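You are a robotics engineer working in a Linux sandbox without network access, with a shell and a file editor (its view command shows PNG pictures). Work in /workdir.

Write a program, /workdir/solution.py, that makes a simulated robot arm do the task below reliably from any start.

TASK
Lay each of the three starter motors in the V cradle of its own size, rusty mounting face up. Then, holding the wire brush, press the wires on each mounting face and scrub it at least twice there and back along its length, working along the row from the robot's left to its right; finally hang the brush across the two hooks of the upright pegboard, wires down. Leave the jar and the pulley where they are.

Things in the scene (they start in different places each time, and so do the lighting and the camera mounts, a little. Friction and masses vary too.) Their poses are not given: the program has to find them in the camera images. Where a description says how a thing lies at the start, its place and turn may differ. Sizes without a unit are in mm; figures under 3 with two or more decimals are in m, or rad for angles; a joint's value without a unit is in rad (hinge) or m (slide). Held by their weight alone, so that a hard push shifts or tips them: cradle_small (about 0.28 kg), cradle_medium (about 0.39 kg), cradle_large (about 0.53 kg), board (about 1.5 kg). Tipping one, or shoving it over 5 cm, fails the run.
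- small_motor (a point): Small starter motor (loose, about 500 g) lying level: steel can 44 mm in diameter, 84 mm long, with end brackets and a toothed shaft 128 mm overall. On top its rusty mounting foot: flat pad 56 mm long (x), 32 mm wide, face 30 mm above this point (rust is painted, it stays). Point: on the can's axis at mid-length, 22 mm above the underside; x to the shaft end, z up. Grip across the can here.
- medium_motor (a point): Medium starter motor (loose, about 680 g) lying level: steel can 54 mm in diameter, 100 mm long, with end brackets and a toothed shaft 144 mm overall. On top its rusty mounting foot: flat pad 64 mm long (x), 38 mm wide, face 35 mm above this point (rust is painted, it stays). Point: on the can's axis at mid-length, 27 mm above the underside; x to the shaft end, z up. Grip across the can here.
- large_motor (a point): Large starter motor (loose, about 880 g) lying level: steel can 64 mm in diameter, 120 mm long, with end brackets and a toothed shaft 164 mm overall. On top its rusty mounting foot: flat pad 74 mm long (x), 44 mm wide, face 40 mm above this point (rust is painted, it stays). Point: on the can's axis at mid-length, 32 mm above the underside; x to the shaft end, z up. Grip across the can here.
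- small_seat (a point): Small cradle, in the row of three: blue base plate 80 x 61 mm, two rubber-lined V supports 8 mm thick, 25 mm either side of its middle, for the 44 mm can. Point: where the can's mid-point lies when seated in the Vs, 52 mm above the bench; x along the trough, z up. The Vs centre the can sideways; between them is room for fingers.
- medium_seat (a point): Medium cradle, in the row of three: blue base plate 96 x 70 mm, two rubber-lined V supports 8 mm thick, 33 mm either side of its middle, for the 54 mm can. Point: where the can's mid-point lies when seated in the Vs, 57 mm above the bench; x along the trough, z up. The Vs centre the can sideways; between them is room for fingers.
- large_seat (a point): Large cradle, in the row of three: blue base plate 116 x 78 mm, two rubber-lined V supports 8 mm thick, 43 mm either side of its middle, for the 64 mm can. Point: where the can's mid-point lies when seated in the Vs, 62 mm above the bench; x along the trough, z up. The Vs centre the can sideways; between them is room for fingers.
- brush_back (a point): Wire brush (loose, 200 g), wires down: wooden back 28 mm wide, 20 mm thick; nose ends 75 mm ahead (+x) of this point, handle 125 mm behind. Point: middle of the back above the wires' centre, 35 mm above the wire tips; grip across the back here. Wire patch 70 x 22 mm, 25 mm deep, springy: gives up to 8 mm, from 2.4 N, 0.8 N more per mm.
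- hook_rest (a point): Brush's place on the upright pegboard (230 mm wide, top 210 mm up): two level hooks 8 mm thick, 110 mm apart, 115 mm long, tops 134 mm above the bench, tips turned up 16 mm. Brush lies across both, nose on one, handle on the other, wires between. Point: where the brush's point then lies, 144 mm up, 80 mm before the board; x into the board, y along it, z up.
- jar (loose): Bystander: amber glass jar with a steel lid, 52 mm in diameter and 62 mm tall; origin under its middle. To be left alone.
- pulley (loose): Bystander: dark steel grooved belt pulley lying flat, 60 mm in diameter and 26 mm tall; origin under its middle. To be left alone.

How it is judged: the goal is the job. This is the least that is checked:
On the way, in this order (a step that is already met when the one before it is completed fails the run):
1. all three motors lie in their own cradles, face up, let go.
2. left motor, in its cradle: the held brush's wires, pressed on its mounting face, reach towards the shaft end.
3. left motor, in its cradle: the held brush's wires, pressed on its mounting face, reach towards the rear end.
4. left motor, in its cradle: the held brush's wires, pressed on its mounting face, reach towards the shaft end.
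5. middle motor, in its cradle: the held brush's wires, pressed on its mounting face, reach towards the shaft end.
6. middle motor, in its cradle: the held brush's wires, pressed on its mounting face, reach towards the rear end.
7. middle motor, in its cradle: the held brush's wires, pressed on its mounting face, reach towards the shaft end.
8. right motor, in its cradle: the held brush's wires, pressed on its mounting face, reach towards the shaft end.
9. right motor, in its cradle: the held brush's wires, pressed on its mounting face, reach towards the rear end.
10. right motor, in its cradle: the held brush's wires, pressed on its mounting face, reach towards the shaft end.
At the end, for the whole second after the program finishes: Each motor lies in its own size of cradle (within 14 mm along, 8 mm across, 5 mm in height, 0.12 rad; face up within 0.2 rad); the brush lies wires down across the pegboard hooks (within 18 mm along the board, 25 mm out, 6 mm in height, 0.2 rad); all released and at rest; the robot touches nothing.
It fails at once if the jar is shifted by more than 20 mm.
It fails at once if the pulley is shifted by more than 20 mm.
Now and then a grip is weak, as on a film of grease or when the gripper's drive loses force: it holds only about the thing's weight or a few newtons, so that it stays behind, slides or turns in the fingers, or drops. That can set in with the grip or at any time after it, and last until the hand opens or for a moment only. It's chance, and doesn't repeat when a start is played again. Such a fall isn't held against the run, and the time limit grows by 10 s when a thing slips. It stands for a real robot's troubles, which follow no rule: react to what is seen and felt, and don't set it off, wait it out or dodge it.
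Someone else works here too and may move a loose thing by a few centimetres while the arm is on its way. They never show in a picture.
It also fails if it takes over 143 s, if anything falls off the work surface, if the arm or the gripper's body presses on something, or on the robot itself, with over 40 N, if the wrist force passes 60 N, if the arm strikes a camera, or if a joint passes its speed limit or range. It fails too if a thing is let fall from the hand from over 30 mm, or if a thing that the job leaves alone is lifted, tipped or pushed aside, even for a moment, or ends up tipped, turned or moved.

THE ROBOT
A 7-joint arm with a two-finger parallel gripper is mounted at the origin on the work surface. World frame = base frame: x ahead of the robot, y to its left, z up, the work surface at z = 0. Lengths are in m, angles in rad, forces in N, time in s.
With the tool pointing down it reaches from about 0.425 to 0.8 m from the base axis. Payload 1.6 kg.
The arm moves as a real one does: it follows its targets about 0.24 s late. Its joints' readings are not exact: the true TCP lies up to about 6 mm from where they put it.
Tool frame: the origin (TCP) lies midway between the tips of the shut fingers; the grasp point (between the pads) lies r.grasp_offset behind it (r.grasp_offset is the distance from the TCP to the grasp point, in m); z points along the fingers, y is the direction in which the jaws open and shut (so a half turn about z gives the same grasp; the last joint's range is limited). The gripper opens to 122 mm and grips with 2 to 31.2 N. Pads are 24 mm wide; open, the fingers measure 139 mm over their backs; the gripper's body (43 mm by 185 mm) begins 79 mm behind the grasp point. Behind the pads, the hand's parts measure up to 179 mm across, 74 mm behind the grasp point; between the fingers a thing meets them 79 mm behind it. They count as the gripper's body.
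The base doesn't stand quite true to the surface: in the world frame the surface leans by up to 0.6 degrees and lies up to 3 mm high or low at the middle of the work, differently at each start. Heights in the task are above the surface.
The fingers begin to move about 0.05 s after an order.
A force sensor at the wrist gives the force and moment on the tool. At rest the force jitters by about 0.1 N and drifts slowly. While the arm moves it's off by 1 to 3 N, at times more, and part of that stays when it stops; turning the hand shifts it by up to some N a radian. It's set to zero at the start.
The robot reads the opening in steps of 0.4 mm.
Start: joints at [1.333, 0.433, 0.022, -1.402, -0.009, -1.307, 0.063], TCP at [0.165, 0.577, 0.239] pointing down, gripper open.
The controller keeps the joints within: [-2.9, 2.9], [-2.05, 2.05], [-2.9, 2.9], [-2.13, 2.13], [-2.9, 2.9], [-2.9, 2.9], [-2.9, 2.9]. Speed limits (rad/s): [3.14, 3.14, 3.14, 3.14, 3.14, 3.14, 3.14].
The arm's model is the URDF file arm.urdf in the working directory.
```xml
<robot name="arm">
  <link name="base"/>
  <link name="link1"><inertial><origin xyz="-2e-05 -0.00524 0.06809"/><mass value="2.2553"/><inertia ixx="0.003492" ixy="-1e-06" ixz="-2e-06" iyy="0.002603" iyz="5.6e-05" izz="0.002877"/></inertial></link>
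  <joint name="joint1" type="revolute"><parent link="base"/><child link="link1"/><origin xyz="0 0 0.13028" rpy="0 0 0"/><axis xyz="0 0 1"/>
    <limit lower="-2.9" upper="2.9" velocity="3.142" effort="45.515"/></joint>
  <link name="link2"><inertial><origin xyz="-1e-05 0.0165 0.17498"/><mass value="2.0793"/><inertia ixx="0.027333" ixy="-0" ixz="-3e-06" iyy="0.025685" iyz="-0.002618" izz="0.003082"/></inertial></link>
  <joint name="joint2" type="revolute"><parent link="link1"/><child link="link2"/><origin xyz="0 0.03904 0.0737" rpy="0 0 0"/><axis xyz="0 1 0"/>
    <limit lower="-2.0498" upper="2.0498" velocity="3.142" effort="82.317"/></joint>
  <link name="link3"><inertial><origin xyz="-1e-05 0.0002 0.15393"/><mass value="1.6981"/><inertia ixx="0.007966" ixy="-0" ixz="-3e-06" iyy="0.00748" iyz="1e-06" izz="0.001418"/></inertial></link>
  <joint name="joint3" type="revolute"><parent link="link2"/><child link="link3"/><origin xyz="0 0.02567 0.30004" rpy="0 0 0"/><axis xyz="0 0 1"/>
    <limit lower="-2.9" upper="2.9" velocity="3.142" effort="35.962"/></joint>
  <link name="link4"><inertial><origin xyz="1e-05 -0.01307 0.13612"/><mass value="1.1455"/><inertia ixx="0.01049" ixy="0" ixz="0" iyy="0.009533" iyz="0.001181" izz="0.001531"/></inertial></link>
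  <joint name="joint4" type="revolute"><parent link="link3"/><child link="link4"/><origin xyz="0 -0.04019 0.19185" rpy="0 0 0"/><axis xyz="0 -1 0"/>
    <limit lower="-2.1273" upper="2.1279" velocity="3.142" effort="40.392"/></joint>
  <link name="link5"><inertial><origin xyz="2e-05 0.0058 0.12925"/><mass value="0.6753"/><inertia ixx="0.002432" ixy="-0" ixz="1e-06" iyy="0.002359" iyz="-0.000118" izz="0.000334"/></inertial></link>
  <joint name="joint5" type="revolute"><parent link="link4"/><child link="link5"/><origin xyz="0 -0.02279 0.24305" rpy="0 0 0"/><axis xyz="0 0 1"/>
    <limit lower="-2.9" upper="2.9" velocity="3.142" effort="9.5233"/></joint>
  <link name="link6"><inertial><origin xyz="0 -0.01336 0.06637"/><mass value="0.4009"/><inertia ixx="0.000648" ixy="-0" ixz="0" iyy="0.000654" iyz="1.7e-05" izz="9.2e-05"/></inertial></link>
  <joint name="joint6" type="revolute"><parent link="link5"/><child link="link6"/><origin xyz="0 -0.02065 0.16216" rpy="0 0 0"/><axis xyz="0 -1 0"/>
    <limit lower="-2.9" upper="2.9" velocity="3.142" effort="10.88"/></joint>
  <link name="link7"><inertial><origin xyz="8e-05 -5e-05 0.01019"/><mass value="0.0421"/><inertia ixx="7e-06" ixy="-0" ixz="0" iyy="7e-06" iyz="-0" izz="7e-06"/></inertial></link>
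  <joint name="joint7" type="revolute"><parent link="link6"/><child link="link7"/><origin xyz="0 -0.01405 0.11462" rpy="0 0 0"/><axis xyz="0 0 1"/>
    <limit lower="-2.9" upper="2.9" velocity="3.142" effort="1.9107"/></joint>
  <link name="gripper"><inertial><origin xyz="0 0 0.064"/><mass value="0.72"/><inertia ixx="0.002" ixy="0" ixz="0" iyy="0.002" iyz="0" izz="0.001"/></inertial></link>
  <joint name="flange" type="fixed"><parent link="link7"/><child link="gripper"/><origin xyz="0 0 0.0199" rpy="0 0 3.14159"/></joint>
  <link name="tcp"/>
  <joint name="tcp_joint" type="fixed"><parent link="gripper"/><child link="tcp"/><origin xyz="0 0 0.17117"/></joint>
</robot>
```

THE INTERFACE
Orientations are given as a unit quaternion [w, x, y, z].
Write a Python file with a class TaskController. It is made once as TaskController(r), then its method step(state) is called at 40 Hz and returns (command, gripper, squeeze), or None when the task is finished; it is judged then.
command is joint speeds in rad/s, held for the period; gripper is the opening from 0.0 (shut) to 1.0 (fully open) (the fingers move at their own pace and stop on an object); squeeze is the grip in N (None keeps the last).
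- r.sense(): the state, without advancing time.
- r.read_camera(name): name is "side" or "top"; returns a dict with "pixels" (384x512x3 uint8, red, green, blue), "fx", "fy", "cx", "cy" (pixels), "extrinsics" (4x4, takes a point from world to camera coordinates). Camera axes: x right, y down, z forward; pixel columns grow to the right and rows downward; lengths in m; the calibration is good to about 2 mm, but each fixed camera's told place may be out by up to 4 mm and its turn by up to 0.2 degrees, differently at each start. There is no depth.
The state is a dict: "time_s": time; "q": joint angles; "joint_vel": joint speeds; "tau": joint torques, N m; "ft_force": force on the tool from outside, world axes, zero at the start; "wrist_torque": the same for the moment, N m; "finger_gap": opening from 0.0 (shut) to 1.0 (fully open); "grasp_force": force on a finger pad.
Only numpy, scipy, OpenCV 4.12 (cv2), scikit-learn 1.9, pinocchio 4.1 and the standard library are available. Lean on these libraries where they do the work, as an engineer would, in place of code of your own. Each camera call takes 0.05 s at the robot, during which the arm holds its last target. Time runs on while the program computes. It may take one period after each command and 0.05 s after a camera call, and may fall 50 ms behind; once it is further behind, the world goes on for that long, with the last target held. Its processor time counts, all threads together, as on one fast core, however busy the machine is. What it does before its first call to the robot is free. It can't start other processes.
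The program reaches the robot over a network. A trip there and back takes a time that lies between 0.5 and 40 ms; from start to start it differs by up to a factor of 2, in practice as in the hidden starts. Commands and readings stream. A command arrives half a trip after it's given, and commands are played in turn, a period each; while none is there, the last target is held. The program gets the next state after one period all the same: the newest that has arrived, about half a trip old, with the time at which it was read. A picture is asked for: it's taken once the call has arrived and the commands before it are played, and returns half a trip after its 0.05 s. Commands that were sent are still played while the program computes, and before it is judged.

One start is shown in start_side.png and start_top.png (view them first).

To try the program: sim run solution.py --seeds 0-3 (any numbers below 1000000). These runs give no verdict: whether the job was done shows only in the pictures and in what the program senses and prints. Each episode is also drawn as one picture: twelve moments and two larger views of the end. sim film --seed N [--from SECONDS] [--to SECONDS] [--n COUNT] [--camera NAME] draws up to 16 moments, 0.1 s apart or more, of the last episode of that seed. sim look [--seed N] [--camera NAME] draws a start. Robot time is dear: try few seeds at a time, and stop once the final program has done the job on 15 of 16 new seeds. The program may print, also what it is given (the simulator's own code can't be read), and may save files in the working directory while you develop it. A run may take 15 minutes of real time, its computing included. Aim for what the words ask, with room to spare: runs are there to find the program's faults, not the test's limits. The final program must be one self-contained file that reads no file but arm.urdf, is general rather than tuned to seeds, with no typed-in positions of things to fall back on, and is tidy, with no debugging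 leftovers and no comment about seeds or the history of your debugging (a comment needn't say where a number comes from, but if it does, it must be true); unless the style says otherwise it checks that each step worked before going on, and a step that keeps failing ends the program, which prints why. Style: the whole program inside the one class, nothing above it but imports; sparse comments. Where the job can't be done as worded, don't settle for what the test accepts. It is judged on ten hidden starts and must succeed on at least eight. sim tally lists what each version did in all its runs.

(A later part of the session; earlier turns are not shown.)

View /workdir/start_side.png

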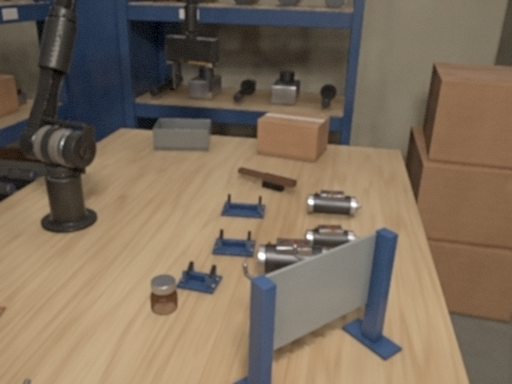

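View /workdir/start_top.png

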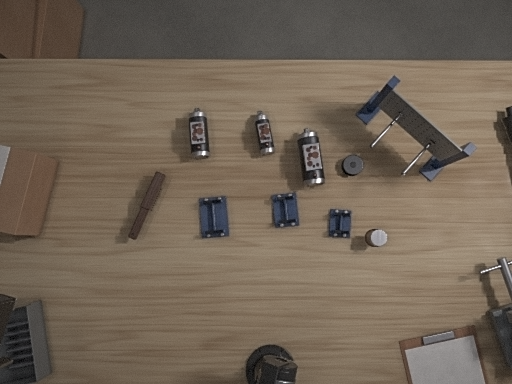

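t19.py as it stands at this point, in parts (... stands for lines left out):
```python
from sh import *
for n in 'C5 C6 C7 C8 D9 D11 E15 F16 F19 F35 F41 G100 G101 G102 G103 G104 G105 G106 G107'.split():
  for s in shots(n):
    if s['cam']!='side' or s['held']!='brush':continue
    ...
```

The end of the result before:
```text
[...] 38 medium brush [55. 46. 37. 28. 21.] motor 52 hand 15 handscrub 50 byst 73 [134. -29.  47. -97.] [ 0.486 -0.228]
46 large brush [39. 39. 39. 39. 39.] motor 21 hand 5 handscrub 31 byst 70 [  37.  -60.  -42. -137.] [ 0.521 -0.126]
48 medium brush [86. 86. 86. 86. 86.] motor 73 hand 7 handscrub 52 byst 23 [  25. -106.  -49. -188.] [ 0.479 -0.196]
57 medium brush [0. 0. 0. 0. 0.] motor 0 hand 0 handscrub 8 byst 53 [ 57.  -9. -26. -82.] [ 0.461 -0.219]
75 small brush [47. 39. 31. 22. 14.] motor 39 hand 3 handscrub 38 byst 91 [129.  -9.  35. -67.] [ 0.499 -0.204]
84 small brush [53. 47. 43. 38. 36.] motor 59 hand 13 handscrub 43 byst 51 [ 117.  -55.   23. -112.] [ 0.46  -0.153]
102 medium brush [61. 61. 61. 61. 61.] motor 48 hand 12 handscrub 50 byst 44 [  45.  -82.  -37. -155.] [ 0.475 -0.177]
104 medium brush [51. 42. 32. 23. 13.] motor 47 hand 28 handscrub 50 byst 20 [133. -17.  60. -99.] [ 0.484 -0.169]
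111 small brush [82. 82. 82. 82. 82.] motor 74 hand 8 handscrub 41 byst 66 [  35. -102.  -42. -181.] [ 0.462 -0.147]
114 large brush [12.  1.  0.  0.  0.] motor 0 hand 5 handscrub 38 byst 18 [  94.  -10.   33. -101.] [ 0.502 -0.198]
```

```bash
cd /workdir && cp solution.py data/sol_H.py && python - <<'E'
from ed import Ed
e=Ed()
# scrub planning
e.rep('''        face = self.on_face(size)
        for regripped in (False, True):
''','''        yield from self.take_brush()
        face, reach = self.plan_scrub(size)
        for regripped in (False, True):
''')
e.rep('self.stroke(middle, face.rotation, self.MOTORS[size]["pad"][0] / 2, free)','self.stroke(middle, self.on_face(size).rotation, reach, free)')
e.rep('''    def carry_brush(self, frame, height):
        if not self.held:
            yield from self.insist("pick up the brush", self.pick, "brush")
''','''    def take_brush(self):
        if not self.held:
            yield from self.insist("pick up the brush", self.pick, "brush")

    def carry_brush(self, frame, height):
''')
e.rep('''        rest = self.destination("brush")
''','''        yield from self.take_brush()
        rest = self.destination("brush")
''')
e.rep('''            return "the brush fell out of the hand"
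        self.brush_slipped()
''','''            return "the brush fell out of the hand"
        if self.follow(self.picture("top"), "board", (0, 1, 5), 0.006):
            return "the pegboard has moved"
        self.brush_slipped()
''')
# grasp planning with room at the cradle
e.rep('''                cost += 45 * (not all(self.reachable(self.aim(self.hand_for(stop, grip))) for stop in stops))
''','''                cost += self.later_cost(name, grip, width)
''')
e.rep('''            stops = [self.on_face(s) * self.frame([-0.046, 0, -0.012, 0, 0, 0]) for s in self.MOTORS]
''','')
e.rep('''            stops = [self.destination(name) * self.frame([-0.006, 0, -0.012, 0, 0, 0])]
''','')
e.fn('travel','''
    def later_cost(self, name, grip, width):
        """Penalty for a grip that is out of reach or cramped where the thing is going."""
        if name == "brush":
            stops, cramped = [self.on_face(size) * self.frame([-0.046, 0, -0.012, 0, 0, 0]) for size in self.MOTORS], 0
        else:
            seat = self.destination(name)
            stops = [seat * self.frame([-0.006, 0, -0.012, 0, 0, 0])]
            cramped = self.crowding(self.hand_for(seat, grip), width + 0.02, 0, {name, name.replace("motor", "cradle")})
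        return min(cramped, 30) if all(self.reachable(self.aim(self.hand_for(stop, grip))) for stop in stops) else 45

    def plan_scrub(self, size):
        """Returns the brush's frame at mid-stroke, turned aside if a hook is in the way, and the stroke's reach."""
        face, half = self.on_face(size), self.MOTORS[size]["pad"][0] / 2
        options = [(10 * abs(yaw) + 800 * abs(aside) + 40 * (1 - share), yaw, aside, share * half)
                   for yaw in np.arange(-5, 6) * 0.15 for aside in np.arange(-2, 3) * 0.004 for share in (1, 0.85, 0.7)]
        bulk, best = self.bulk(self.BRUSH_WIDTH, 0.008), (np.inf, face, half)
        for cost, yaw, aside, reach in sorted(options):
            if cost >= best[0]:
                break
            brush = face * self.frame([0, aside, 0, 0, 0, yaw])
            hand = self.hand_for(brush)
            path = hand.translation + np.outer(np.linspace(-1, 1, 7) * (reach + 0.006), face.rotation[:, 0])
            room = self.distances(np.vstack(bulk @ hand.rotation.T + path[:, None]), "board").min()
            cost += 80 * max(0, 1 - room / 0.014) ** 2
            if cost < best[0]:
                best = (cost, brush, reach)
        return best[1:]

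    def travel(self, target, opening=None, until=None):
        """Goes to a pose over the top of whatever lies between."""
        leaving, arriving = self.sidestep(self.goal), self.sidestep(target)
        if leaving.any():
            yield from self.move(self.goal + leaving, until=until)
            yield from self.settle()
        height = self.clear_height(self.goal, target + arriving, opening or self.gap())
        start, end = (pose + max(0, height - pose[2]) * self.UP for pose in (self.goal, target + arriving))
        yield from self.move(start, end, target + arriving, until=until, opening=opening)
        if arriving.any():
            yield from self.settle()
            yield from self.move(target, until=until)

    def sidestep(self, pose):
        """The shortest level move after which a held thing can go straight up past the pegboard's hooks."""
        if self.held:
            gap, others = self.gap(), self.things.keys() - {"board"}
            level = max(pose[2], self.clear_height(pose, pose, gap, others)) + 0.001
            for step in sorted(self.grid(0.06, 0.01), key=lambda step: np.hypot(step[0], 2 * step[1])):
                beside = pose + np.r_[step, 0, 0, 0, 0]
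                if (self.clear_height(beside, beside, gap, {"board"}) < pose[2] + 0.012
                        and self.clear_height(pose, beside, gap, others) < level and self.reachable(beside)):
                    return beside - pose
        return np.zeros(7)

    def bulk(self, opening, spacing):
        """Points over the hand and what it holds, in the hand's frame."""
        parts = [(pin.SE3.Identity(), self.hand_shape(opening))]
        if self.held:
            parts.append((self.grip.inverse(), self.shape(self.held)))
        return np.vstack([self.corners(frame, boxes, spacing) for frame, boxes in parts])
''')
e.rep('''    def clear_height(self, start, end, opening):
        points = self.corners(pin.SE3.Identity(), self.hand_shape(opening), 0.03)
        if self.held:
            points = np.vstack([points, self.corners(self.grip.inverse(), self.shape(self.held), 0.03)])
''','''    def clear_height(self, start, end, opening, names=None):
        points = self.bulk(opening, 0.02)
''')
e.rep('for name in self.things.keys() - {self.held}:','for name in (names or self.things.keys()) - {self.held}:')
e.fn('track_cradle','''
    def follow(self, view, name, free, least):
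        """Updates a cradle or the pegboard if it has been nudged by more than the least distance; says whether."""
        pose = self.things[name]
        seen, match = self.refine(view, name, pose, free)
        if match < 0.75 * self.first_match[name]:
            places, yaws = pose[:3] + self.grid(0.048, 0.004), pose[5] + np.arange(-9, 10) * 0.06
            elsewhere, match_there = self.refine(view, name, self.search(view, name, places, yaws, 1)[0])
            if match_there > 1.15 * match:
                seen, match = elsewhere, match_there
        moved = match > self.LEAST_MATCH[name.split()[0]] and any(abs(seen - pose) > (least, least, 1, 1, 1, 0.05))
        if moved:
            self.things[name] = seen
        return moved

    def track_cradle(self, view, size):
        """Follows a cradle and refits any motor that lies in its Vs."""
        name = f"cradle {size}"
        if self.visible_edges(view, name, self.things[name])[1] < 0.9:
            return
        bare = self.masked(view, self.parts(self.things.keys() - {name}), -0.003)
        # A motor in the Vs hides the ends of the plate.
        empty = self.visible_edges(bare, name, self.things[name])[1] > 0.75
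        self.follow(bare, name, (0, 1, 5) if empty else (1, 5), 0.002)
        for other, spec in self.MOTORS.items():
            motor, rise = f"motor {other}", np.sqrt(2) * (spec["radius"] - self.MOTORS[size]["radius"])
            seat = self.frame(self.things[name] + (0, 0, rise, 0, 0, 0))
            lifted = self.along_ray(view, self.things[motor], seat.translation[2])
            x, y, _, roll, _, yaw = self.pose_of(seat.actInv(self.frame(lifted)))
            if abs(x) < 0.04 and abs(y) < 0.01 and abs(yaw) < 0.2:
                self.things[motor] = self.fit(view, motor, self.pose_of(seat * self.frame([x, 0, 0, roll, 0, 0])))[0]
''')
e.save()
E
cat > t25.py <<'E'
from t24 import *
T=lambda *a:TaskController.frame(list(a)+[0]*(6-len(a)))
tt=[]
for k in Y:
    c=mk(k);out=[]
    room=lambda H,o,names:min(c.distances(c.bulk(o,.005)@H.rotation.T+H.translation,n).min() for n in names)*1e3
    col=lambda p,o:min(room(c.frame(p+h*c.UP),o,['board']) for h in np.arange(0,.15,.015))
    for z in sorted(c.MOTORS,key=lambda z:-c.things['motor '+z][1]):
        n='motor '+z;t=time.process_time();cost,g,w,o=c.plan_grasp(n);t1=time.process_time()-t
        c.held,c.grip=n,g;c.state=dict(c.state,finger_gap=w/.122)
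        a=c.aim(c.frame(c.things[n])*g,c.elbow_for(n))+.024*c.UP;H=c.placing(n,g);b=c.aim(H)+.03*c.UP
        t=time.process_time();s1,s2=c.sidestep(a),c.sidestep(b);t2=time.process_time()-t;tt.append((t1,t2))
        r=col(a+s1,w),col(b+s2,w),room(c.frame(b),w,['board']);c.held=None;r+=(room(H,w+.02,['board']),)
        if s1.any() or s2.any() or cost>5 or min(r)<12:out.append('%s c%.0f p%.2f %s %s room %s'%(z,cost,c.pose_of(g)[4],s1[:2]*1e3,s2[:2]*1e3,np.round(r)))
        c.things[n]=c.things['cradle '+z].copy()
    cost,g,w,o=c.plan_grasp('brush');c.held,c.grip='brush',g;c.state=dict(c.state,finger_gap=w/.122)
    for z in c.MOTORS:
        t=time.process_time();F,r=c.plan_scrub(z);t=time.process_time()-t;f=c.on_face(z);dlt=c.pose_of(f.actInv(F));H=c.hand_for(F);s=c.sidestep(c.aim(H)+.02*c.UP)
        rm=min(room(pin.SE3(H.rotation,H.translation+x*f.rotation[:,0]),w,['board']) for x in np.linspace(-r-.006,r+.006,9))
        if abs(dlt).max()>1e-4 or s.any() or rm<12:out.append('scrub %s aside %.0f yaw %.2f reach %.0f room %.0f step %s %.2fs'%(z,dlt[1]*1e3,dlt[5],r*1e3,rm,s[:2]*1e3,t))
    s=c.sidestep(c.aim(c.hand_for(c.destination('brush')*T(0,.004,0,-.06)))+.05*c.UP)
    if s.any():out.append('hang %s'%s[:2])
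    if out:print(k,*out,sep=' | ')
print(np.percentile(tt,[50,95,100],axis=0))
for n in [f'G{i}' for i in range(100,106)]+[f'H{i}' for i in range(108,116)]+'C5 C6 C7 C8 D9 D11 E15 F16 F19 F35 F41'.split():
    s=[s for s in shots(n) if s['cam']=='top' and s['tag'].startswith('hang')][0];c,v=setup(s);p=c.things['board'].copy()
    if c.follow(v,'board',(0,1,5),.006):print(n,'moved',c.things['board']-p)
E
OMP_NUM_THREADS=1 python t25.py; OMP_NUM_THREADS=1 python t16.py
```

```text
12 | small c0 p0.05 [0. 0.] [0. 0.] room [446. 105. 105. 104.] | medium c0 p0.05 [0. 0.] [0. 0.] room [292. 219. 219. 219.] | large c0 p0.05 [0. 0.] [0. 0.] room [138. 396. 396. 395.] | scrub small aside 0 yaw 0.00 reach 28 room 98 step [0. 0.] 0.00s | scrub medium aside 0 yaw 0.00 reach 32 room 214 step [0. 0.] 0.00s | scrub large aside 0 yaw 0.00 reach 37 room 393 step [0. 0.] 0.00s
13 | medium c0 p0.05 [0. 0.] [0. 0.] room [212. 187. 187. 186.] | large c0 p0.05 [0. 0.] [0. 0.] room [ 88. 324. 324. 323.] | scrub small aside 0 yaw 0.00 reach 28 room 70 step [0. 0.] 0.00s | scrub medium aside 0 yaw 0.00 reach 32 room 175 step [0. 0.] 0.00s
14 | medium c0 p0.05 [0. 0.] [0. 0.] room [295.  56.  56.  55.] | small c0 p0.05 [0. 0.] [0. 0.] room [ 65. 218. 218. 218.] | scrub small aside 0 yaw 0.00 reach 28 room 221 step [0. 0.] 0.00s | scrub large aside 0 yaw 0.00 reach 37 room 337 step [0. 0.] 0.00s
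15 | large c0 p0.05 [0. 0.] [0. 0.] room [446. 282. 282. 281.] | small c0 p0.05 [0. 0.] [0. 0.] room [264. 367. 367. 367.] | medium c0 p0.05 [0. 0.] [0. 0.] room [105. 137. 137. 136.] | scrub small aside 0 yaw 0.00 reach 28 room 361 step [0. 0.] 0.00s | scrub large aside 0 yaw 0.00 reach 37 room 273 step [0. 0.] 0.00s
16 | large c0 p0.05 [0. 0.] [0. 0.] room [348. 295. 295. 294.] | small c0 p0.05 [0. 0.] [0. 0.] room [229.  59.  59.  58.] | medium c0 p0.05 [0. 0.] [0. 0.] room [ 55. 150. 150. 148.] | scrub medium aside 0 yaw 0.00 reach 32 room 138 step [0. 0.] 0.00s | scrub large aside 0 yaw 0.00 reach 37 room 289 step [0. 0.] 0.00s
17 | small c0 p0.05 [0. 0.] [0. 0.] room [392. 348. 348. 348.] | medium c0 p0.05 [0. 0.] [0. 0.] room [283.  57.  57.  55.] | large c0 p0.05 [0. 0.] [0. 0.] room [163. 241. 241. 240.] | scrub small aside 0 yaw 0.00 reach 28 room 342 step [0. 0.] 0.00s | scrub large aside 0 yaw 0.00 reach 37 room 239 step [0. 0.] 0.00s
18 | medium c0 p0.05 [0. 0.] [0. 0.] room [424.  73.  73.  71.] | small c0 p0.05 [0. 0.] [0. 0.] room [185. 329. 329. 329.] | large c0 p0.05 [0. 0.] [0. 0.] room [105. 156. 156. 155.] | scrub small aside 0 yaw 0.00 reach 28 room 326 step [0. 0.] 0.00s | scrub medium aside 0 yaw 0.00 reach 32 room 68 step [0. 0.] 0.00s | scrub large aside 0 yaw 0.00 reach 37 room 160 step [0. 0.] 0.00s
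19 | medium c0 p0.15 [0. 0.] [0. 0.] room [408. 126. 126. 122.] | large c0 p0.05 [0. 0.] [0. 0.] room [315. 391. 391. 391.] | small c0 p0.05 [0. 0.] [0. 0.] room [139. 280. 280. 279.] | scrub small aside 0 yaw 0.00 reach 28 room 271 step [0. 0.] 0.00s | scrub medium aside 0 yaw 0.00 reach 32 room 116 step [0. 0.] 0.00s
20 | large c0 p0.05 [0. 0.] [0. 0.] room [349. 196. 196. 195.] | small c0 p0.05 [0. 0.] [0. 0.] room [179. 352. 352. 351.] | medium c2 p0.05 [10.  0.] [0. 0.] room [24. 35. 35. 23.] | scrub large aside 0 yaw 0.00 reach 37 room 188 step [0. 0.] 0.00s
21 | small c0 p0.15 [0. 0.] [0. 0.] room [314.  53.  53.  48.] | large c0 p0.05 [0. 0.] [0. 0.] room [159.  87.  87.  85.] | medium c0 p0.05 [0. 0.] [0. 0.] room [ 56. 249. 249. 248.] | scrub small aside 0 yaw 0.00 reach 28 room 45 step [0. 0.] 0.00s | scrub medium aside 0 yaw 0.00 reach 32 room 236 step [0. 0.] 0.00s | scrub large aside 0 yaw 0.00 reach 37 room 95 step [0. 0.] 0.00s
22 | large c0 p0.05 [0. 0.] [0. 0.] room [364. 238. 238. 237.] | medium c0 p0.05 [0. 0.] [0. 0.] room [273. 331. 331. 331.] | small c0 p0.05 [0. 0.] [0. 0.] room [105. 112. 112. 111.] | scrub small aside 0 yaw 0.00 reach 28 room 92 step [0. 0.] 0.00s | scrub medium aside 0 yaw 0.00 reach 32 room 324 step [0. 0.] 0.00s | scrub large aside 0 yaw 0.00 reach 37 room 218 step [0. 0.] 0.00s
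23 | medium c0 p0.05 [0. 0.] [0. 0.] room [337. 177. 177. 176.] | large c1 p-0.15 [0. 0.] [-10.  20.] room [204.  17.   2.  19.] | small c0 p0.05 [0. 0.] [0. 0.] room [131. 286. 286. 285.] | scrub small aside 0 yaw 0.00 reach 28 room 284 step [0. 0.] 0.00s | scrub medium aside 0 yaw 0.00 reach 32 room 172 step [0. 0.] 0.00s | scrub large aside 4 yaw 0.00 reach 37 room 12 step [0. 0.] 0.02s
24 | large c1 p0.05 [0. 0.] [0. 0.] room [368.  43.  43.  39.] | small c0 p0.05 [0. 0.] [0. 0.] room [226. 295. 295. 295.] | medium c0 p0.05 [0. 0.] [0. 0.] room [ 42. 160. 160. 159.] | scrub medium aside 0 yaw 0.00 reach 32 room 157 step [0. 0.] 0.00s | scrub large aside 0 yaw 0.00 reach 37 room 31 step [0. 0.] 0.00s
25 | large c0 p0.05 [0. 0.] [0. 0.] room [322. 269. 269. 268.] | medium c0 p0.05 [0. 0.] [0. 0.] room [219. 175. 175. 174.] | small c0 p0.05 [0. 0.] [0. 0.] room [ 39. 101. 101. 100.] | scrub medium aside 0 yaw 0.00 reach 32 room 165 step [0. 0.] 0.00s | scrub large aside 0 yaw 0.00 reach 37 room 268 step [0. 0.] 0.00s
26 | small c0 p0.05 [0. 0.] [0. 0.] room [461. 220. 220. 220.] | medium c0 p0.05 [0. 0.] [0. 0.] room [299.  26.  26.  24.] | large c0 p0.05 [0. 0.] [0. 0.] room [110. 337. 337. 336.] | scrub small aside 0 yaw 0.00 reach 28 room 222 step [0. 0.] 0.00s | scrub medium aside 0 yaw 0.00 reach 32 room 57 step [0. 0.] 0.00s
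27 | medium c0 p0.05 [0. 0.] [0. 0.] room [342. 136. 136. 135.] | small c0 p0.05 [0. 0.] [0. 0.] room [225. 302. 302. 301.] | large c1 p0.30 [0. 0.] [0. 0.] room [22. 23. 23. 28.] | scrub medium aside 0 yaw 0.00 reach 32 room 126 step [0. 0.] 0.00s | scrub large aside 0 yaw 0.00 reach 37 room 39 step [0. 0.] 0.00s
28 | large c0 p0.05 [0. 0.] [0. 0.] room [450. 346. 346. 346.] | small c0 p0.05 [0. 0.] [0. 0.] room [253. 205. 205. 204.] | medium c0 p0.05 [0. 0.] [0. 0.] room [137.  71.  71.  70.] | scrub small aside 0 yaw 0.00 reach 28 room 198 step [0. 0.] 0.00s | scrub medium aside 0 yaw 0.00 reach 32 room 72 step [0. 0.] 0.00s
29 | large c0 p0.05 [0. 0.] [0. 0.] room [441. 163. 163. 162.] | small c0 p0.05 [0. 0.] [0. 0.] room [320. 383. 383. 382.] | medium c0 p0.05 [0. 0.] [0. 0.] room [ 72. 258. 258. 257.] | scrub small aside 0 yaw 0.00 reach 28 room 370 step [0. 0.] 0.00s | scrub medium aside 0 yaw 0.00 reach 32 room 236 step [0. 0.] 0.00s | scrub large aside 0 yaw 0.00 reach 37 room 144 step [0. 0.] 0.00s
30 | medium c0 p0.05 [0. 0.] [0. 0.] room [334. 266. 266. 265.] | large c0 p0.05 [0. 0.] [0. 0.] room [160. 149. 149. 148.] | small c0 p0.05 [0. 0.] [0. 0.] room [18. 47. 47. 46.] | scrub large aside 0 yaw 0.00 reach 37 room 142 step [0. 0.] 0.00s
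31 | small c0 p0.05 [0. 0.] [0. 0.] room [363.  82.  82.  81.] | large c0 p0.05 [0. 0.] [0. 0.] room [266. 326. 326. 325.] | medium c0 p0.05 [0. 0.] [0. 0.] room [ 90. 164. 164. 163.] | scrub small aside 0 yaw 0.00 reach 28 room 73 step [0. 0.] 0.00s | scrub medium aside 0 yaw 0.00 reach 32 room 161 step [0. 0.] 0.00s
32 | small c0 p0.05 [0. 0.] [0. 0.] room [348. 312. 312. 311.] | large c0 p0.05 [0. 0.] [0. 0.] room [205. 207. 207. 206.] | medium c2 p0.60 [0. 0.] [0. 0.] room [22. 25. 25. 25.] | scrub small aside 0 yaw 0.00 reach 28 room 305 step [0. 0.] 0.00s | scrub large aside 0 yaw 0.00 reach 37 room 196 step [0. 0.] 0.00s
33 | large c0 p0.05 [0. 0.] [0. 0.] room [357. 277. 277. 276.] | medium c0 p0.05 [0. 0.] [0. 0.] room [245. 150. 150. 150.] | small c0 p0.05 [0. 0.] [0. 0.] room [73. 64. 64. 63.] | scrub small aside 0 yaw 0.00 reach 28 room 54 step [0. 0.] 0.00s | scrub medium aside 0 yaw 0.00 reach 32 room 149 step [0. 0.] 0.00s | scrub large aside 0 yaw 0.00 reach 37 room 274 step [0. 0.] 0.00s
34 | small c0 p0.05 [0. 0.] [0. 0.] room [248. 415. 415. 414.] | large c0 p0.05 [0. 0.] [0. 0.] room [ 70. 170. 170. 169.] | scrub small aside 0 yaw 0.00 reach 28 room 405 step [0. 0.] 0.00s | scrub medium aside 0 yaw 0.00 reach 32 room 84 step [0. 0.] 0.00s | scrub large aside 0 yaw 0.00 reach 37 room 156 step [0. 0.] 0.00s
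35 | large c0 p0.05 [0. 0.] [0. 0.] room [276. 131. 131. 130.] | small c0 p0.05 [0. 0.] [0. 0.] room [125.  74.  77.  80.] | medium c2 p0.45 [ 0. 10.] [0. 0.] room [ 21. 243. 243. 239.] | scrub small aside 0 yaw 0.00 reach 28 room 60 step [0. 0.] 0.00s | scrub medium aside 0 yaw 0.00 reach 32 room 251 step [0. 0.] 0.00s | scrub large aside 0 yaw 0.00 reach 37 room 129 step [0. 0.] 0.00s
36 | small c0 p0.05 [0. 0.] [0. 0.] room [428. 225. 225. 224.] | large c0 p0.05 [0. 0.] [0. 0.] room [305.  86.  86.  84.] | medium c0 p0.05 [0. 0.] [0. 0.] room [ 32. 392. 392. 392.] | scrub small aside 0 yaw 0.00 reach 28 room 221 step [0. 0.] 0.00s | scrub medium aside 0 yaw 0.00 reach 32 room 390 step [0. 0.] 0.00s | scrub large aside 0 yaw 0.00 reach 37 room 83 step [0. 0.] 0.00s
37 | small c0 p0.05 [0. 0.] [0. 0.] room [419. 329. 329. 328.] | large c0 p0.05 [0. 0.] [0. 0.] room [233. 114. 114. 117.] | medium c0 p0.05 [0. 0.] [0. 0.] room [ 40. 226. 226. 224.] | scrub small aside 0 yaw 0.00 reach 28 room 315 step [0. 0.] 0.00s | scrub medium aside 0 yaw 0.00 reach 32 room 203 step [0. 0.] 0.00s | scrub large aside 0 yaw 0.00 reach 37 room 98 step [0. 0.] 0.00s
38 | small c0 p0.05 [0. 0.] [0. 0.] room [407. 287. 287. 286.] | large c0 p0.05 [0. 0.] [0. 0.] room [159. 183. 183. 182.] | medium c2 p0.05 [10.  0.] [0. 0.] room [23. 37. 37. 25.] | scrub small aside 0 yaw 0.00 reach 28 room 281 step [0. 0.] 0.00s | scrub large aside 0 yaw 0.00 reach 37 room 166 step [0. 0.] 0.00s
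39 | small c0 p0.05 [0. 0.] [0. 0.] room [379. 175. 175. 173.] | medium c0 p0.05 [0. 0.] [0. 0.] room [158. 304. 304. 303.] | large c0 p0.05 [0. 0.] [0. 0.] room [ 35. 120. 120. 119.] | scrub small aside 0 yaw 0.00 reach 28 room 155 step [0. 0.] 0.00s | scrub medium aside 0 yaw 0.00 reach 32 room 292 step [0. 0.] 0.00s
40 | medium c0 p0.05 [0. 0.] [0. 0.] room [409. 320. 320. 319.] | small c0 p0.05 [0. 0.] [0. 0.] room [235. 173. 173. 172.] | large c0 p0.05 [0. 0.] [0. 0.] room [38. 41. 41. 38.] | scrub small aside 0 yaw 0.00 reach 28 room 154 step [0. 0.] 0.00s | scrub medium aside 0 yaw 0.00 reach 32 room 305 step [0. 0.] 0.00s | scrub large aside 0 yaw 0.00 reach 37 room 23 step [0. 0.] 0.00s
41 | large c0 p0.05 [0. 0.] [0. 0.] room [416. 146. 146. 145.] | small c0 p0.05 [0. 0.] [0. 0.] room [179.  46.  46.  45.] | medium c0 p0.05 [0. 0.] [0. 0.] room [110. 327. 327. 327.] | scrub large aside 0 yaw 0.00 reach 37 room 151 step [0. 0.] 0.00s
42 | large c0 p0.05 [0. 0.] [0. 0.] room [393.  73.  73.  71.] | small c0 p0.05 [0. 0.] [0. 0.] room [252. 345. 345. 344.] | medium c0 p0.05 [0. 0.] [0. 0.] room [ 40. 201. 201. 200.] | scrub small aside 0 yaw 0.00 reach 28 room 340 step [0. 0.] 0.00s | scrub medium aside 0 yaw 0.00 reach 32 room 195 step [0. 0.] 0.00s | scrub large aside 0 yaw 0.00 reach 37 room 80 step [0. 0.] 0.00s
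43 | medium c0 p0.05 [0. 0.] [0. 0.] room [389. 374. 374. 373.] | large c0 p0.05 [0. 0.] [0. 0.] room [280.  51.  51.  49.] | small c0 p0.05 [0. 0.] [0. 0.] room [116. 249. 249. 249.] | scrub small aside 0 yaw 0.00 reach 28 room 241 step [0. 0.] 0.00s | scrub large aside 0 yaw 0.00 reach 37 room 66 step [0. 0.] 0.00s
44 | medium c0 p0.05 [0. 0.] [0. 0.] room [397. 318. 318. 318.] | large c0 p0.05 [0. 0.] [0. 0.] room [188.  42.  42.  39.] | small c0 p0.05 [0. 0.] [0. 0.] room [ 47. 114. 114. 114.] | scrub small aside 0 yaw 0.00 reach 28 room 113 step [0. 0.] 0.00s
45 | medium c0 p0.05 [0. 0.] [0. 0.] room [401. 181. 181. 180.] | large c0 p0.05 [0. 0.] [0. 0.] room [236. 296. 296. 296.] | small c0 p0.05 [0. 0.] [0. 0.] room [64. 72. 72. 71.] | scrub small aside 0 yaw 0.00 reach 28 room 64 step [0. 0.] 0.00s | scrub medium aside 0 yaw 0.00 reach 32 room 168 step [0. 0.] 0.00s | scrub large aside 0 yaw 0.00 reach 37 room 294 step [0. 0.] 0.00s
46 | large c1 p-0.15 [0. 0.] [0. 0.] room [309.  21.  21.  20.] | small c0 p0.05 [0. 0.] [0. 0.] room [113. 263. 263. 263.] | medium c0 p0.05 [-10.   0.] [0. 0.] room [22. 81. 81. 80.] | scrub medium aside 0 yaw 0.00 reach 32 room 88 step [0. 0.] 0.00s | scrub large aside 0 yaw 0.00 reach 37 room 31 step [0. 0.] 0.00s
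47 | large c0 p0.05 [0. 0.] [0. 0.] room [449. 378. 378. 378.] | small c0 p0.05 [0. 0.] [0. 0.] room [321. 252. 252. 252.] | medium c0 p0.05 [0. 0.] [0. 0.] room [164.  71.  71.  70.] | scrub small aside 0 yaw 0.00 reach 28 room 251 step [0. 0.] 0.00s | scrub medium aside 0 yaw 0.00 reach 32 room 72 step [0. 0.] 0.00s
48 | medium c1 p-0.30 [0. 0.] [0. 0.] room [369.  28.  28.  24.] | small c0 p0.05 [0. 0.] [0. 0.] room [247. 334. 334. 334.] | large c0 p0.05 [0. 0.] [0. 0.] room [147. 156. 156. 155.] | scrub small aside 0 yaw 0.00 reach 28 room 335 step [0. 0.] 0.00s | scrub large aside 0 yaw 0.00 reach 37 room 159 step [0. 0.] 0.00s
49 | large c0 p0.05 [0. 0.] [0. 0.] room [269.  80.  80.  78.] | small c0 p0.05 [0. 0.] [0. 0.] room [123. 266. 266. 266.] | scrub small aside 0 yaw 0.00 reach 28 room 257 step [0. 0.] 0.00s | scrub medium aside 0 yaw 0.00 reach 32 room 391 step [0. 0.] 0.00s | scrub large aside 0 yaw 0.00 reach 37 room 90 step [0. 0.] 0.00s
50 | medium c0 p0.05 [0. 0.] [0. 0.] room [376. 185. 185. 185.] | small c0 p0.05 [0. 0.] [0. 0.] room [238.  68.  68.  67.] | large c0 p0.05 [0. 0.] [0. 0.] room [ 96. 291. 291. 291.] | scrub small aside 0 yaw 0.00 reach 28 room 60 step [0. 0.] 0.00s | scrub medium aside 0 yaw 0.00 reach 32 room 185 step [0. 0.] 0.00s | scrub large aside 0 yaw 0.00 reach 37 room 291 step [0. 0.] 0.00s
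51 | medium c0 p0.05 [0. 0.] [0. 0.] room [458.  65.  65.  65.] | small c0 p0.05 [0. 0.] [0. 0.] room [271. 321. 321. 321.] | large c0 p0.05 [0. 0.] [0. 0.] room [ 94. 197. 197. 196.] | scrub small aside 0 yaw 0.00 reach 28 room 313 step [0. 0.] 0.00s | scrub medium aside 0 yaw 0.00 reach 32 room 58 step [0. 0.] 0.00s | scrub large aside 0 yaw 0.00 reach 37 room 191 step [0. 0.] 0.00s
52 | small c0 p0.05 [0. 0.] [0. 0.] room [313. 120. 120. 119.] | medium c0 p0.05 [0. 0.] [0. 0.] room [179.  33.  35.  38.] | large c0 p0.05 [0. 0.] [0. 0.] room [ 79. 253. 253. 252.] | scrub small aside 0 yaw 0.00 reach 28 room 109 step [0. 0.] 0.00s | scrub large aside 0 yaw 0.00 reach 37 room 248 step [0. 0.] 0.00s
53 | large c0 p0.05 [0. 0.] [0. 0.] room [248. 208. 208. 207.] | small c0 p0.05 [0. 0.] [0. 0.] room [118. 429. 429. 429.] | scrub small aside 0 yaw 0.00 reach 28 room 424 step [0. 0.] 0.00s | scrub medium aside 0 yaw 0.00 reach 32 room 83 step [0. 0.] 0.00s | scrub large aside 0 yaw 0.00 reach 37 room 195 step [0. 0.] 0.00s
54 | medium c0 p0.05 [0. 0.] [0. 0.] room [362. 286. 286. 286.] | large c0 p0.05 [0. 0.] [0. 0.] room [226.  70.  70.  70.] | small c0 p0.05 [0. 0.] [0. 0.] room [ 19. 143. 143. 143.] | scrub small aside 0 yaw 0.00 reach 28 room 145 step [0. 0.] 0.00s | scrub medium aside 0 yaw 0.00 reach 32 room 283 step [0. 0.] 0.00s | scrub large aside 0 yaw 0.00 reach 37 room 72 step [0. 0.] 0.00s
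55 | medium c0 p0.05 [0. 0.] [0. 0.] room [278. 230. 230. 229.] | large c0 p0.05 [0. 0.] [0. 0.] room [186. 129. 129. 127.] | small c10 p0.30 [10.  0.] [0. 0.] room [19. 28. 28. 25.] | scrub medium aside 0 yaw 0.00 reach 32 room 235 step [0. 0.] 0.00s | scrub large aside 0 yaw 0.00 reach 37 room 122 step [0. 0.] 0.00s
56 | small c0 p0.05 [0. 0.] [0. 0.] room [364. 137. 137. 136.] | medium c0 p0.05 [0. 0.] [0. 0.] room [282. 238. 238. 237.] | large c0 p0.05 [0. 0.] [0. 0.] room [100. 361. 361. 360.] | scrub small aside 0 yaw 0.00 reach 28 room 122 step [0. 0.] 0.00s | scrub medium aside 0 yaw 0.00 reach 32 room 227 step [0. 0.] 0.00s | scrub large aside 0 yaw 0.00 reach 37 room 354 step [0. 0.] 0.00s
< truncated lines 46-49 >
... [0. 0.] room [179. 274. 274. 274.] | small c0 p0.05 [0. 0.] [0. 0.] room [ 82. 160. 160. 159.] | scrub small aside 0 yaw 0.00 reach 28 room 158 step [0. 0.] 0.00s | scrub medium aside 0 yaw 0.00 reach 32 room 274 step [0. 0.] 0.00s
61 | medium c0 p0.05 [0. 0.] [0. 0.] room [338. 263. 263. 263.] | small c0 p0.15 [0. 0.] [0. 0.] room [166.  76.  76.  73.] | large c0 p0.05 [0. 0.] [0. 0.] room [ 83. 144. 144. 143.] | scrub small aside 0 yaw 0.00 reach 28 room 67 step [0. 0.] 0.00s | scrub large aside 0 yaw 0.00 reach 37 room 137 step [0. 0.] 0.00s
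62 | medium c0 p0.05 [0. 0.] [0. 0.] room [379. 367. 367. 367.] | small c0 p0.05 [0. 0.] [0. 0.] room [243. 135. 135. 134.] | large c0 p0.05 [0. 0.] [0. 0.] room [103. 217. 217. 215.] | scrub small aside 0 yaw 0.00 reach 28 room 127 step [0. 0.] 0.00s | scrub large aside 0 yaw 0.00 reach 37 room 198 step [0. 0.] 0.00s
63 | small c0 p0.05 [0. 0.] [0. 0.] room [341. 143. 143. 142.] | large c0 p0.05 [0. 0.] [0. 0.] room [173.  45.  45.  56.] | medium c0 p0.05 [0. 0.] [0. 0.] room [ 55. 306. 306. 305.] | scrub small aside 0 yaw 0.00 reach 28 room 133 step [0. 0.] 0.00s | scrub large aside 0 yaw 0.00 reach 37 room 61 step [0. 0.] 0.00s
64 | small c0 p0.05 [0. 0.] [0. 0.] room [374. 101. 101.  99.] | large c0 p0.05 [0. 0.] [0. 0.] room [222. 332. 332. 331.] | medium c0 p0.05 [0. 0.] [0. 0.] room [ 91. 178. 178. 177.] | scrub small aside 0 yaw 0.00 reach 28 room 79 step [0. 0.] 0.00s | scrub medium aside 0 yaw 0.00 reach 32 room 167 step [0. 0.] 0.00s
65 | large c0 p0.05 [0. 0.] [0. 0.] room [395. 217. 217. 216.] | medium c0 p0.05 [0. 0.] [0. 0.] room [296. 351. 351. 351.] | small c0 p0.05 [0. 0.] [0. 0.] room [114. 126. 126. 125.] | scrub large aside 0 yaw 0.00 reach 37 room 208 step [0. 0.] 0.00s
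66 | small c0 p0.05 [0. 0.] [0. 0.] room [478. 242. 242. 241.] | large c0 p0.05 [0. 0.] [0. 0.] room [294. 118. 118. 117.] | medium c0 p0.05 [0. 0.] [0. 0.] room [134. 444. 444. 443.] | scrub small aside 0 yaw 0.00 reach 28 room 237 step [0. 0.] 0.00s
67 | large c0 p0.05 [0. 0.] [0. 0.] room [211. 353. 353. 352.] | small c21 p0.05 [-30.  10.] [0. 0.] room [ 22. 204. 204. 202.] | scrub small aside 0 yaw 0.00 reach 28 room 176 step [0. 0.] 0.00s | scrub medium aside 0 yaw 0.00 reach 32 room 60 step [0. 0.] 0.00s
68 | medium c0 p0.05 [0. 0.] [0. 0.] room [412. 409. 409. 408.] | large c0 p0.05 [0. 0.] [0. 0.] room [317. 129. 129. 128.] | small c0 p0.05 [0. 0.] [0. 0.] room [141. 227. 227. 226.] | scrub small aside 0 yaw 0.00 reach 28 room 215 step [0. 0.] 0.00s | scrub medium aside 0 yaw 0.00 reach 32 room 396 step [0. 0.] 0.00s
69 | medium c0 p0.05 [0. 0.] [0. 0.] room [367. 125. 125. 124.] | small c0 p0.05 [0. 0.] [0. 0.] room [198. 250. 250. 249.] | large c0 p0.05 [0. 0.] [0. 0.] room [52. 35. 35. 45.] | scrub small aside 0 yaw 0.00 reach 28 room 252 step [0. 0.] 0.00s | scrub medium aside 0 yaw 0.00 reach 32 room 128 step [0. 0.] 0.00s
70 | small c0 p0.05 [0. 0.] [0. 0.] room [139. 149. 149. 148.] | medium c2 p0.05 [ 0. 10.] [0. 0.] room [ 26. 317. 317. 316.] | scrub small aside 0 yaw 0.00 reach 28 room 141 step [0. 0.] 0.00s
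71 | large c0 p0.05 [0. 0.] [0. 0.] room [416. 128. 128. 126.] | small c0 p0.05 [0. 0.] [0. 0.] room [244. 356. 356. 356.] | medium c0 p0.05 [0. 0.] [0. 0.] room [59. 43. 43. 41.] | scrub large aside 0 yaw 0.00 reach 37 room 121 step [0. 0.] 0.00s
72 | medium c0 p0.05 [0. 0.] [0. 0.] room [316. 170. 170. 169.] | large c0 p0.05 [0. 0.] [0. 0.] room [171.  35.  35.  47.] | small c0 p0.05 [0. 0.] [0. 0.] room [ 37. 305. 305. 304.] | scrub medium aside 0 yaw 0.00 reach 32 room 154 step [0. 0.] 0.00s | scrub large aside 0 yaw 0.00 reach 37 room 40 step [0. 0.] 0.00s
73 | large c0 p0.05 [0. 0.] [0. 0.] room [390. 169. 169. 167.] | medium c0 p0.05 [0. 0.] [0. 0.] room [268. 341. 341. 340.] | scrub medium aside 0 yaw 0.00 reach 32 room 333 step [0. 0.] 0.00s | scrub large aside 0 yaw 0.00 reach 37 room 163 step [0. 0.] 0.00s
74 | medium c0 p0.05 [0. 0.] [0. 0.] room [189.  34.  34.  32.] | large c0 p0.05 [0. 0.] [0. 0.] room [ 49. 154. 154. 153.] | scrub medium aside 0 yaw 0.00 reach 32 room 44 step [0. 0.] 0.00s | scrub large aside 0 yaw 0.00 reach 37 room 159 step [0. 0.] 0.00s
75 | large c0 p0.05 [0. 0.] [0. 0.] room [307. 309. 309. 308.] | medium c0 p0.05 [0. 0.] [0. 0.] room [191. 206. 206. 205.] | small c1 p-0.15 [0. 0.] [0. 0.] room [46. 21. 21. 19.] | scrub medium aside 0 yaw 0.00 reach 32 room 189 step [0. 0.] 0.00s | scrub large aside 0 yaw 0.00 reach 37 room 298 step [0. 0.] 0.00s
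76 | medium c0 p0.05 [0. 0.] [0. 0.] room [447. 420. 420. 420.] | large c0 p0.05 [0. 0.] [0. 0.] room [295. 217. 217. 216.] | small c0 p0.05 [0. 0.] [0. 0.] room [ 99. 128. 128. 127.] | scrub large aside 0 yaw 0.00 reach 37 room 207 step [0. 0.] 0.00s
77 | medium c0 p0.05 [0. 0.] [0. 0.] room [286. 203. 203. 202.] | large c0 p0.05 [0. 0.] [0. 0.] room [111.  45.  45.  42.] | scrub small aside 0 yaw 0.00 reach 28 room 345 step [0. 0.] 0.00s | scrub medium aside 0 yaw 0.00 reach 32 room 196 step [0. 0.] 0.00s | scrub large aside 0 yaw 0.00 reach 37 room 50 step [0. 0.] 0.00s
78 | medium c0 p0.05 [0. 0.] [0. 0.] room [374.  68.  69.  74.] | small c0 p0.05 [0. 0.] [0. 0.] room [195. 153. 153. 152.] | large c1 p0.05 [-10.   0.] [0. 0.] room [ 18. 319. 319. 318.] | scrub small aside 0 yaw 0.00 reach 28 room 143 step [0. 0.] 0.00s | scrub medium aside 0 yaw 0.00 reach 32 room 59 step [0. 0.] 0.00s
79 | small c0 p0.05 [0. 0.] [0. 0.] room [391. 216. 216. 215.] | medium c0 p0.05 [0. 0.] [0. 0.] room [257. 329. 329. 328.] | large c0 p0.05 [0. 0.] [0. 0.] room [60. 61. 61. 61.] | scrub small aside 0 yaw 0.00 reach 28 room 207 step [0. 0.] 0.00s | scrub medium aside 0 yaw 0.00 reach 32 room 325 step [0. 0.] 0.00s
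80 | medium c0 p0.05 [0. 0.] [0. 0.] room [360.  72.  72.  71.] | large c0 p0.05 [0. 0.] [0. 0.] room [234. 308. 308. 307.] | small c0 p0.05 [0. 0.] [0. 0.] room [105. 190. 190. 190.] | scrub small aside 0 yaw 0.00 reach 28 room 180 step [0. 0.] 0.00s | scrub medium aside 0 yaw 0.00 reach 32 room 70 step [0. 0.] 0.00s | scrub large aside 0 yaw 0.00 reach 37 room 297 step [0. 0.] 0.00s
81 | large c0 p0.05 [0. 0.] [0. 0.] room [491. 414. 414. 414.] | small c0 p0.05 [0. 0.] [0. 0.] room [300.  76.  76.  75.] | medium c0 p0.05 [0. 0.] [0. 0.] room [ 69. 176. 176. 176.] | scrub medium aside 0 yaw 0.00 reach 32 room 174 step [0. 0.] 0.00s
82 | medium c0 p0.05 [0. 0.] [0. 0.] room [239. 162. 162. 161.] | small c0 p0.05 [0. 0.] [0. 0.] room [ 39. 302. 302. 302.] | scrub small aside 0 yaw 0.00 reach 28 room 300 step [0. 0.] 0.00s | scrub medium aside 0 yaw 0.00 reach 32 room 147 step [0. 0.] 0.00s
83 | medium c0 p0.05 [0. 0.] [0. 0.] room [340.  47.  47.  45.] | large c0 p0.05 [0. 0.] [0. 0.] room [192. 279. 279. 279.] | small c0 p0.05 [0. 0.] [0. 0.] room [ 48. 164. 164. 163.] | scrub small aside 0 yaw 0.00 reach 28 room 150 step [0. 0.] 0.00s | scrub large aside 0 yaw 0.00 reach 37 room 268 step [0. 0.] 0.00s
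84 | small c1 p-0.15 [0. 0.] [0. 0.] room [327.  20.  20.  18.] | large c0 p0.05 [0. 0.] [0. 0.] room [176. 116. 116. 115.] | medium c0 p0.05 [0. 0.] [0. 0.] room [104. 232. 232. 232.] | scrub small aside 0 yaw 0.00 reach 28 room 36 step [0. 0.] 0.00s | scrub medium aside 0 yaw 0.00 reach 32 room 225 step [0. 0.] 0.00s | scrub large aside 0 yaw 0.00 reach 37 room 115 step [0. 0.] 0.00s
85 | large c0 p0.15 [0. 0.] [0. 0.] room [291. 102. 102.  99.] | medium c0 p0.05 [0. 0.] [0. 0.] room [204. 158. 158. 157.] | small c0 p0.05 [0. 0.] [0. 0.] room [ 70. 279. 279. 278.] | scrub medium aside 0 yaw 0.00 reach 32 room 157 step [0. 0.] 0.00s | scrub large aside 0 yaw 0.00 reach 37 room 96 step [0. 0.] 0.00s
86 | small c0 p0.05 [0. 0.] [0. 0.] room [192. 192. 192. 191.] | medium c0 p0.05 [0. 0.] [0. 0.] room [126. 292. 292. 291.] | scrub small aside 0 yaw 0.00 reach 28 room 179 step [0. 0.] 0.00s | scrub medium aside 0 yaw 0.00 reach 32 room 279 step [0. 0.] 0.00s
87 | small c0 p0.05 [0. 0.] [0. 0.] room [334. 322. 322. 321.] | medium c0 p0.05 [0. 0.] [0. 0.] room [239. 157. 157. 156.] | large c0 p0.05 [0. 0.] [0. 0.] room [73. 35. 35. 48.] | scrub medium aside 0 yaw 0.00 reach 32 room 146 step [0. 0.] 0.00s | scrub large aside 0 yaw 0.00 reach 37 room 41 step [0. 0.] 0.00s
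88 | small c0 p0.05 [0. 0.] [0. 0.] room [434. 140. 140. 139.] | medium c0 p0.05 [0. 0.] [0. 0.] room [231.  37.  37.  35.] | large c0 p0.05 [0. 0.] [0. 0.] room [ 77. 341. 341. 340.] | scrub small aside 0 yaw 0.00 reach 28 room 144 step [0. 0.] 0.00s
89 | large c0 p0.05 [0. 0.] [0. 0.] room [330. 254. 254. 253.] | small c0 p0.05 [0. 0.] [0. 0.] room [178.  59.  59.  58.] | medium c0 p0.05 [0. 0.] [0. 0.] room [ 56. 149. 149. 148.] | scrub small aside 0 yaw 0.00 reach 28 room 64 step [0. 0.] 0.00s | scrub medium aside 0 yaw 0.00 reach 32 room 136 step [0. 0.] 0.00s | scrub large aside 0 yaw 0.00 reach 37 room 245 step [0. 0.] 0.00s
90 | small c0 p0.05 [0. 0.] [0. 0.] room [376.  38.  38.  37.] | medium c0 p0.05 [0. 0.] [0. 0.] room [230. 295. 295. 294.] | large c0 p0.05 [0. 0.] [0. 0.] room [ 57. 182. 182. 181.] | scrub small aside 0 yaw 0.00 reach 28 room 27 step [0. 0.] 0.00s | scrub medium aside 0 yaw 0.00 reach 32 room 292 step [0. 0.] 0.00s | scrub large aside 0 yaw 0.00 reach 37 room 181 step [0. 0.] 0.00s
91 | medium c0 p0.05 [0. 0.] [0. 0.] room [442. 402. 402. 401.] | large c0 p0.05 [0. 0.] [0. 0.] room [234. 204. 204. 203.] | small c0 p0.05 [0. 0.] [0. 0.] room [86. 94. 94. 93.] | scrub large aside 0 yaw 0.00 reach 37 room 196 step [0. 0.] 0.00s
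100 | large c0 p0.05 [0. 0.] [0. 0.] room [433. 199. 199. 197.] | small c0 p0.05 [0. 0.] [0. 0.] room [279.  89.  89.  89.] | medium c0 p0.05 [0. 0.] [0. 0.] room [118. 323. 323. 322.] | scrub medium aside 0 yaw 0.00 reach 32 room 320 step [0. 0.] 0.00s | scrub large aside 0 yaw 0.00 reach 37 room 179 step [0. 0.] 0.00s
101 | medium c0 p0.05 [0. 0.] [0. 0.] room [190. 165. 165. 164.] | large c0 p0.05 [0. 0.] [0. 0.] room [ 78. 260. 260. 259.] | scrub medium aside 0 yaw 0.00 reach 32 room 153 step [0. 0.] 0.00s | scrub large aside 0 yaw 0.00 reach 37 room 258 step [0. 0.] 0.00s
102 | small c0 p0.05 [0. 0.] [0. 0.] room [452. 112. 112. 111.] | medium c0 p-0.05 [0. 0.] [0. 0.] room [234.  24.  24.  21.] | large c0 p0.05 [0. 0.] [0. 0.] room [ 67. 365. 365. 364.] | scrub small aside 0 yaw 0.00 reach 28 room 116 step [0. 0.] 0.00s
103 | large c0 p0.05 [0. 0.] [0. 0.] room [247. 151. 151. 150.] | medium c0 p0.05 [0. 0.] [0. 0.] room [ 76. 358. 358. 358.] | scrub medium aside 0 yaw 0.00 reach 32 room 350 step [0. 0.] 0.00s | scrub large aside 0 yaw 0.00 reach 37 room 148 step [0. 0.] 0.00s
104 | small c0 p0.05 [0. 0.] [0. 0.] room [225. 285. 285. 284.] | large c0 p0.05 [0. 0.] [0. 0.] room [ 60. 188. 188. 187.] | scrub medium aside 0 yaw 0.00 reach 32 room 13 step [0. 0.] 0.00s | scrub large aside 0 yaw 0.00 reach 37 room 173 step [0. 0.] 0.00s
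105 | small c0 p0.05 [0. 0.] [0. 0.] room [228. 123. 123. 123.] | large c0 p0.05 [0. 0.] [0. 0.] room [73. 34. 34. 29.] | scrub small aside 0 yaw 0.00 reach 28 room 129 step [0. 0.] 0.00s | scrub medium aside 0 yaw 0.00 reach 32 room 336 step [0. 0.] 0.00s
106 | small c0 p0.05 [0. 0.] [0. 0.] room [230.  40.  40.  38.] | large c0 p0.05 [0. 0.] [0. 0.] room [ 48. 182. 182. 181.] | scrub large aside 0 yaw 0.00 reach 37 room 175 step [0. 0.] 0.00s
107 | small c0 p0.05 [0. 0.] [0. 0.] room [263. 103. 103. 102.] | medium c1 p0.05 [ 0. 10.] [0. 0.] room [ 26. 165. 165. 163.] | scrub medium aside 0 yaw 0.00 reach 32 room 148 step [0. 0.] 0.00s
108 | small c0 p0.05 [0. 0.] [0. 0.] room [440.  58.  58.  57.] | medium c0 p0.05 [0. 0.] [0. 0.] room [248. 162. 162. 162.] | large c0 p0.05 [0. 0.] [0. 0.] room [ 38. 298. 298. 297.] | scrub medium aside 0 yaw 0.00 reach 32 room 154 step [0. 0.] 0.00s | scrub large aside 0 yaw 0.00 reach 37 room 293 step [0. 0.] 0.00s
109 | small c0 p0.15 [0. 0.] [0. 0.] room [339. 112. 112. 107.] | large c0 p0.05 [0. 0.] [0. 0.] room [199. 118. 118. 116.] | medium c0 p0.05 [0. 0.] [0. 0.] room [ 38. 321. 321. 321.] | scrub medium aside 0 yaw 0.00 reach 32 room 310 step [0. 0.] 0.00s | scrub large aside 0 yaw 0.00 reach 37 room 103 step [0. 0.] 0.00s
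110 | small c0 p0.05 [0. 0.] [0. 0.] room [371.  76.  76.  75.] | medium c0 p0.15 [0. 0.] [0. 0.] room [261. 299. 299. 297.] | large c0 p0.05 [0. 0.] [0. 0.] room [125. 165. 165. 164.] | scrub small aside 0 yaw 0.00 reach 28 room 61 step [0. 0.] 0.00s | scrub medium aside 0 yaw 0.00 reach 32 room 296 step [0. 0.] 0.00s | scrub large aside 0 yaw 0.00 reach 37 room 166 step [0. 0.] 0.00s
111 | large c0 p0.05 [0. 0.] [0. 0.] room [418. 169. 169. 168.] | small c1 p-0.15 [0. 0.] [0. 0.] room [220.  22.  22.  20.] | medium c0 p0.15 [0. 0.] [0. 0.] room [109. 314. 314. 313.] | scrub large aside 0 yaw 0.00 reach 37 room 175 step [0. 0.] 0.00s
112 | medium c0 p0.05 [0. 0.] [0. 0.] room [347.  73.  73.  71.] | large c0 p0.05 [0. 0.] [0. 0.] room [144. 162. 162. 161.] | small c0 p0.05 [0. 0.] [0. 0.] room [ 19. 255. 255. 255.] | scrub small aside 0 yaw 0.00 reach 28 room 245 step [0. 0.] 0.00s | scrub medium aside 0 yaw 0.00 reach 32 room 69 step [0. 0.] 0.00s | scrub large aside 0 yaw 0.00 reach 37 room 151 step [0. 0.] 0.00s
113 | large c0 p0.05 [0. 0.] [0. 0.] room [202. 307. 307. 306.] | small c0 p0.05 [0. 0.] [0. 0.] room [ 43. 148. 148. 148.] | scrub small aside 0 yaw 0.00 reach 28 room 147 step [0. 0.] 0.00s | scrub medium aside 0 yaw 0.00 reach 32 room 43 step [0. 0.] 0.00s | scrub large aside 0 yaw 0.00 reach 37 room 301 step [0. 0.] 0.00s
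114 | large c1 p-0.15 [0. 0.] [-20. -10.] room [366.  16.  12.  18.] | small c0 p0.05 [0. 0.] [0. 0.] room [156. 167. 167. 166.] | medium c0 p0.05 [0. 0.] [0. 0.] room [ 61. 352. 352. 351.] | scrub small aside 0 yaw 0.00 reach 28 room 153 step [0. 0.] 0.00s | scrub large aside 0 yaw 0.60 reach 37 room 16 step [0. 0.] 0.03s
115 | medium c0 p0.15 [0. 0.] [0. 0.] room [306. 108. 108. 105.] | small c0 p0.15 [0. 0.] [0. 0.] room [116. 203. 203. 202.] | scrub small aside 0 yaw 0.00 reach 28 room 202 step [0. 0.] 0.00s | scrub medium aside 0 yaw 0.00 reach 32 room 98 step [0. 0.] 0.00s | scrub large aside 0 yaw 0.00 reach 37 room 326 step [0. 0.] 0.00s
[[0.005 0.013]
 [0.017 0.014]
 [0.231 0.047]]
H114 moved [ 0.026  0.001  0.     0.     0.    -0.11 ]
36 [ 0.464 -0.053  0.062  0.     0.    -0.078] [ 0.464 -0.053  0.062  0.     0.    -0.078] [ 0.463 -0.053  0.062  0.062  0.    -0.078]
44 [ 0.468 -0.054  0.062  0.     0.    -0.083] [ 0.468 -0.054  0.062  0.     0.    -0.083] [ 0.463 -0.054  0.062  0.024  0.    -0.083]
65.5 [ 0.443 -0.052  0.062  0.     0.    -0.081] [ 0.463 -0.054  0.062  0.     0.    -0.095] [ 0.439 -0.051  0.062 -0.012  0.    -0.095]
84.2 [ 0.468 -0.053  0.062  0.     0.    -0.074] [ 0.468 -0.053  0.062  0.     0.    -0.074] [ 0.472 -0.053  0.062  0.017  0.    -0.074]
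```

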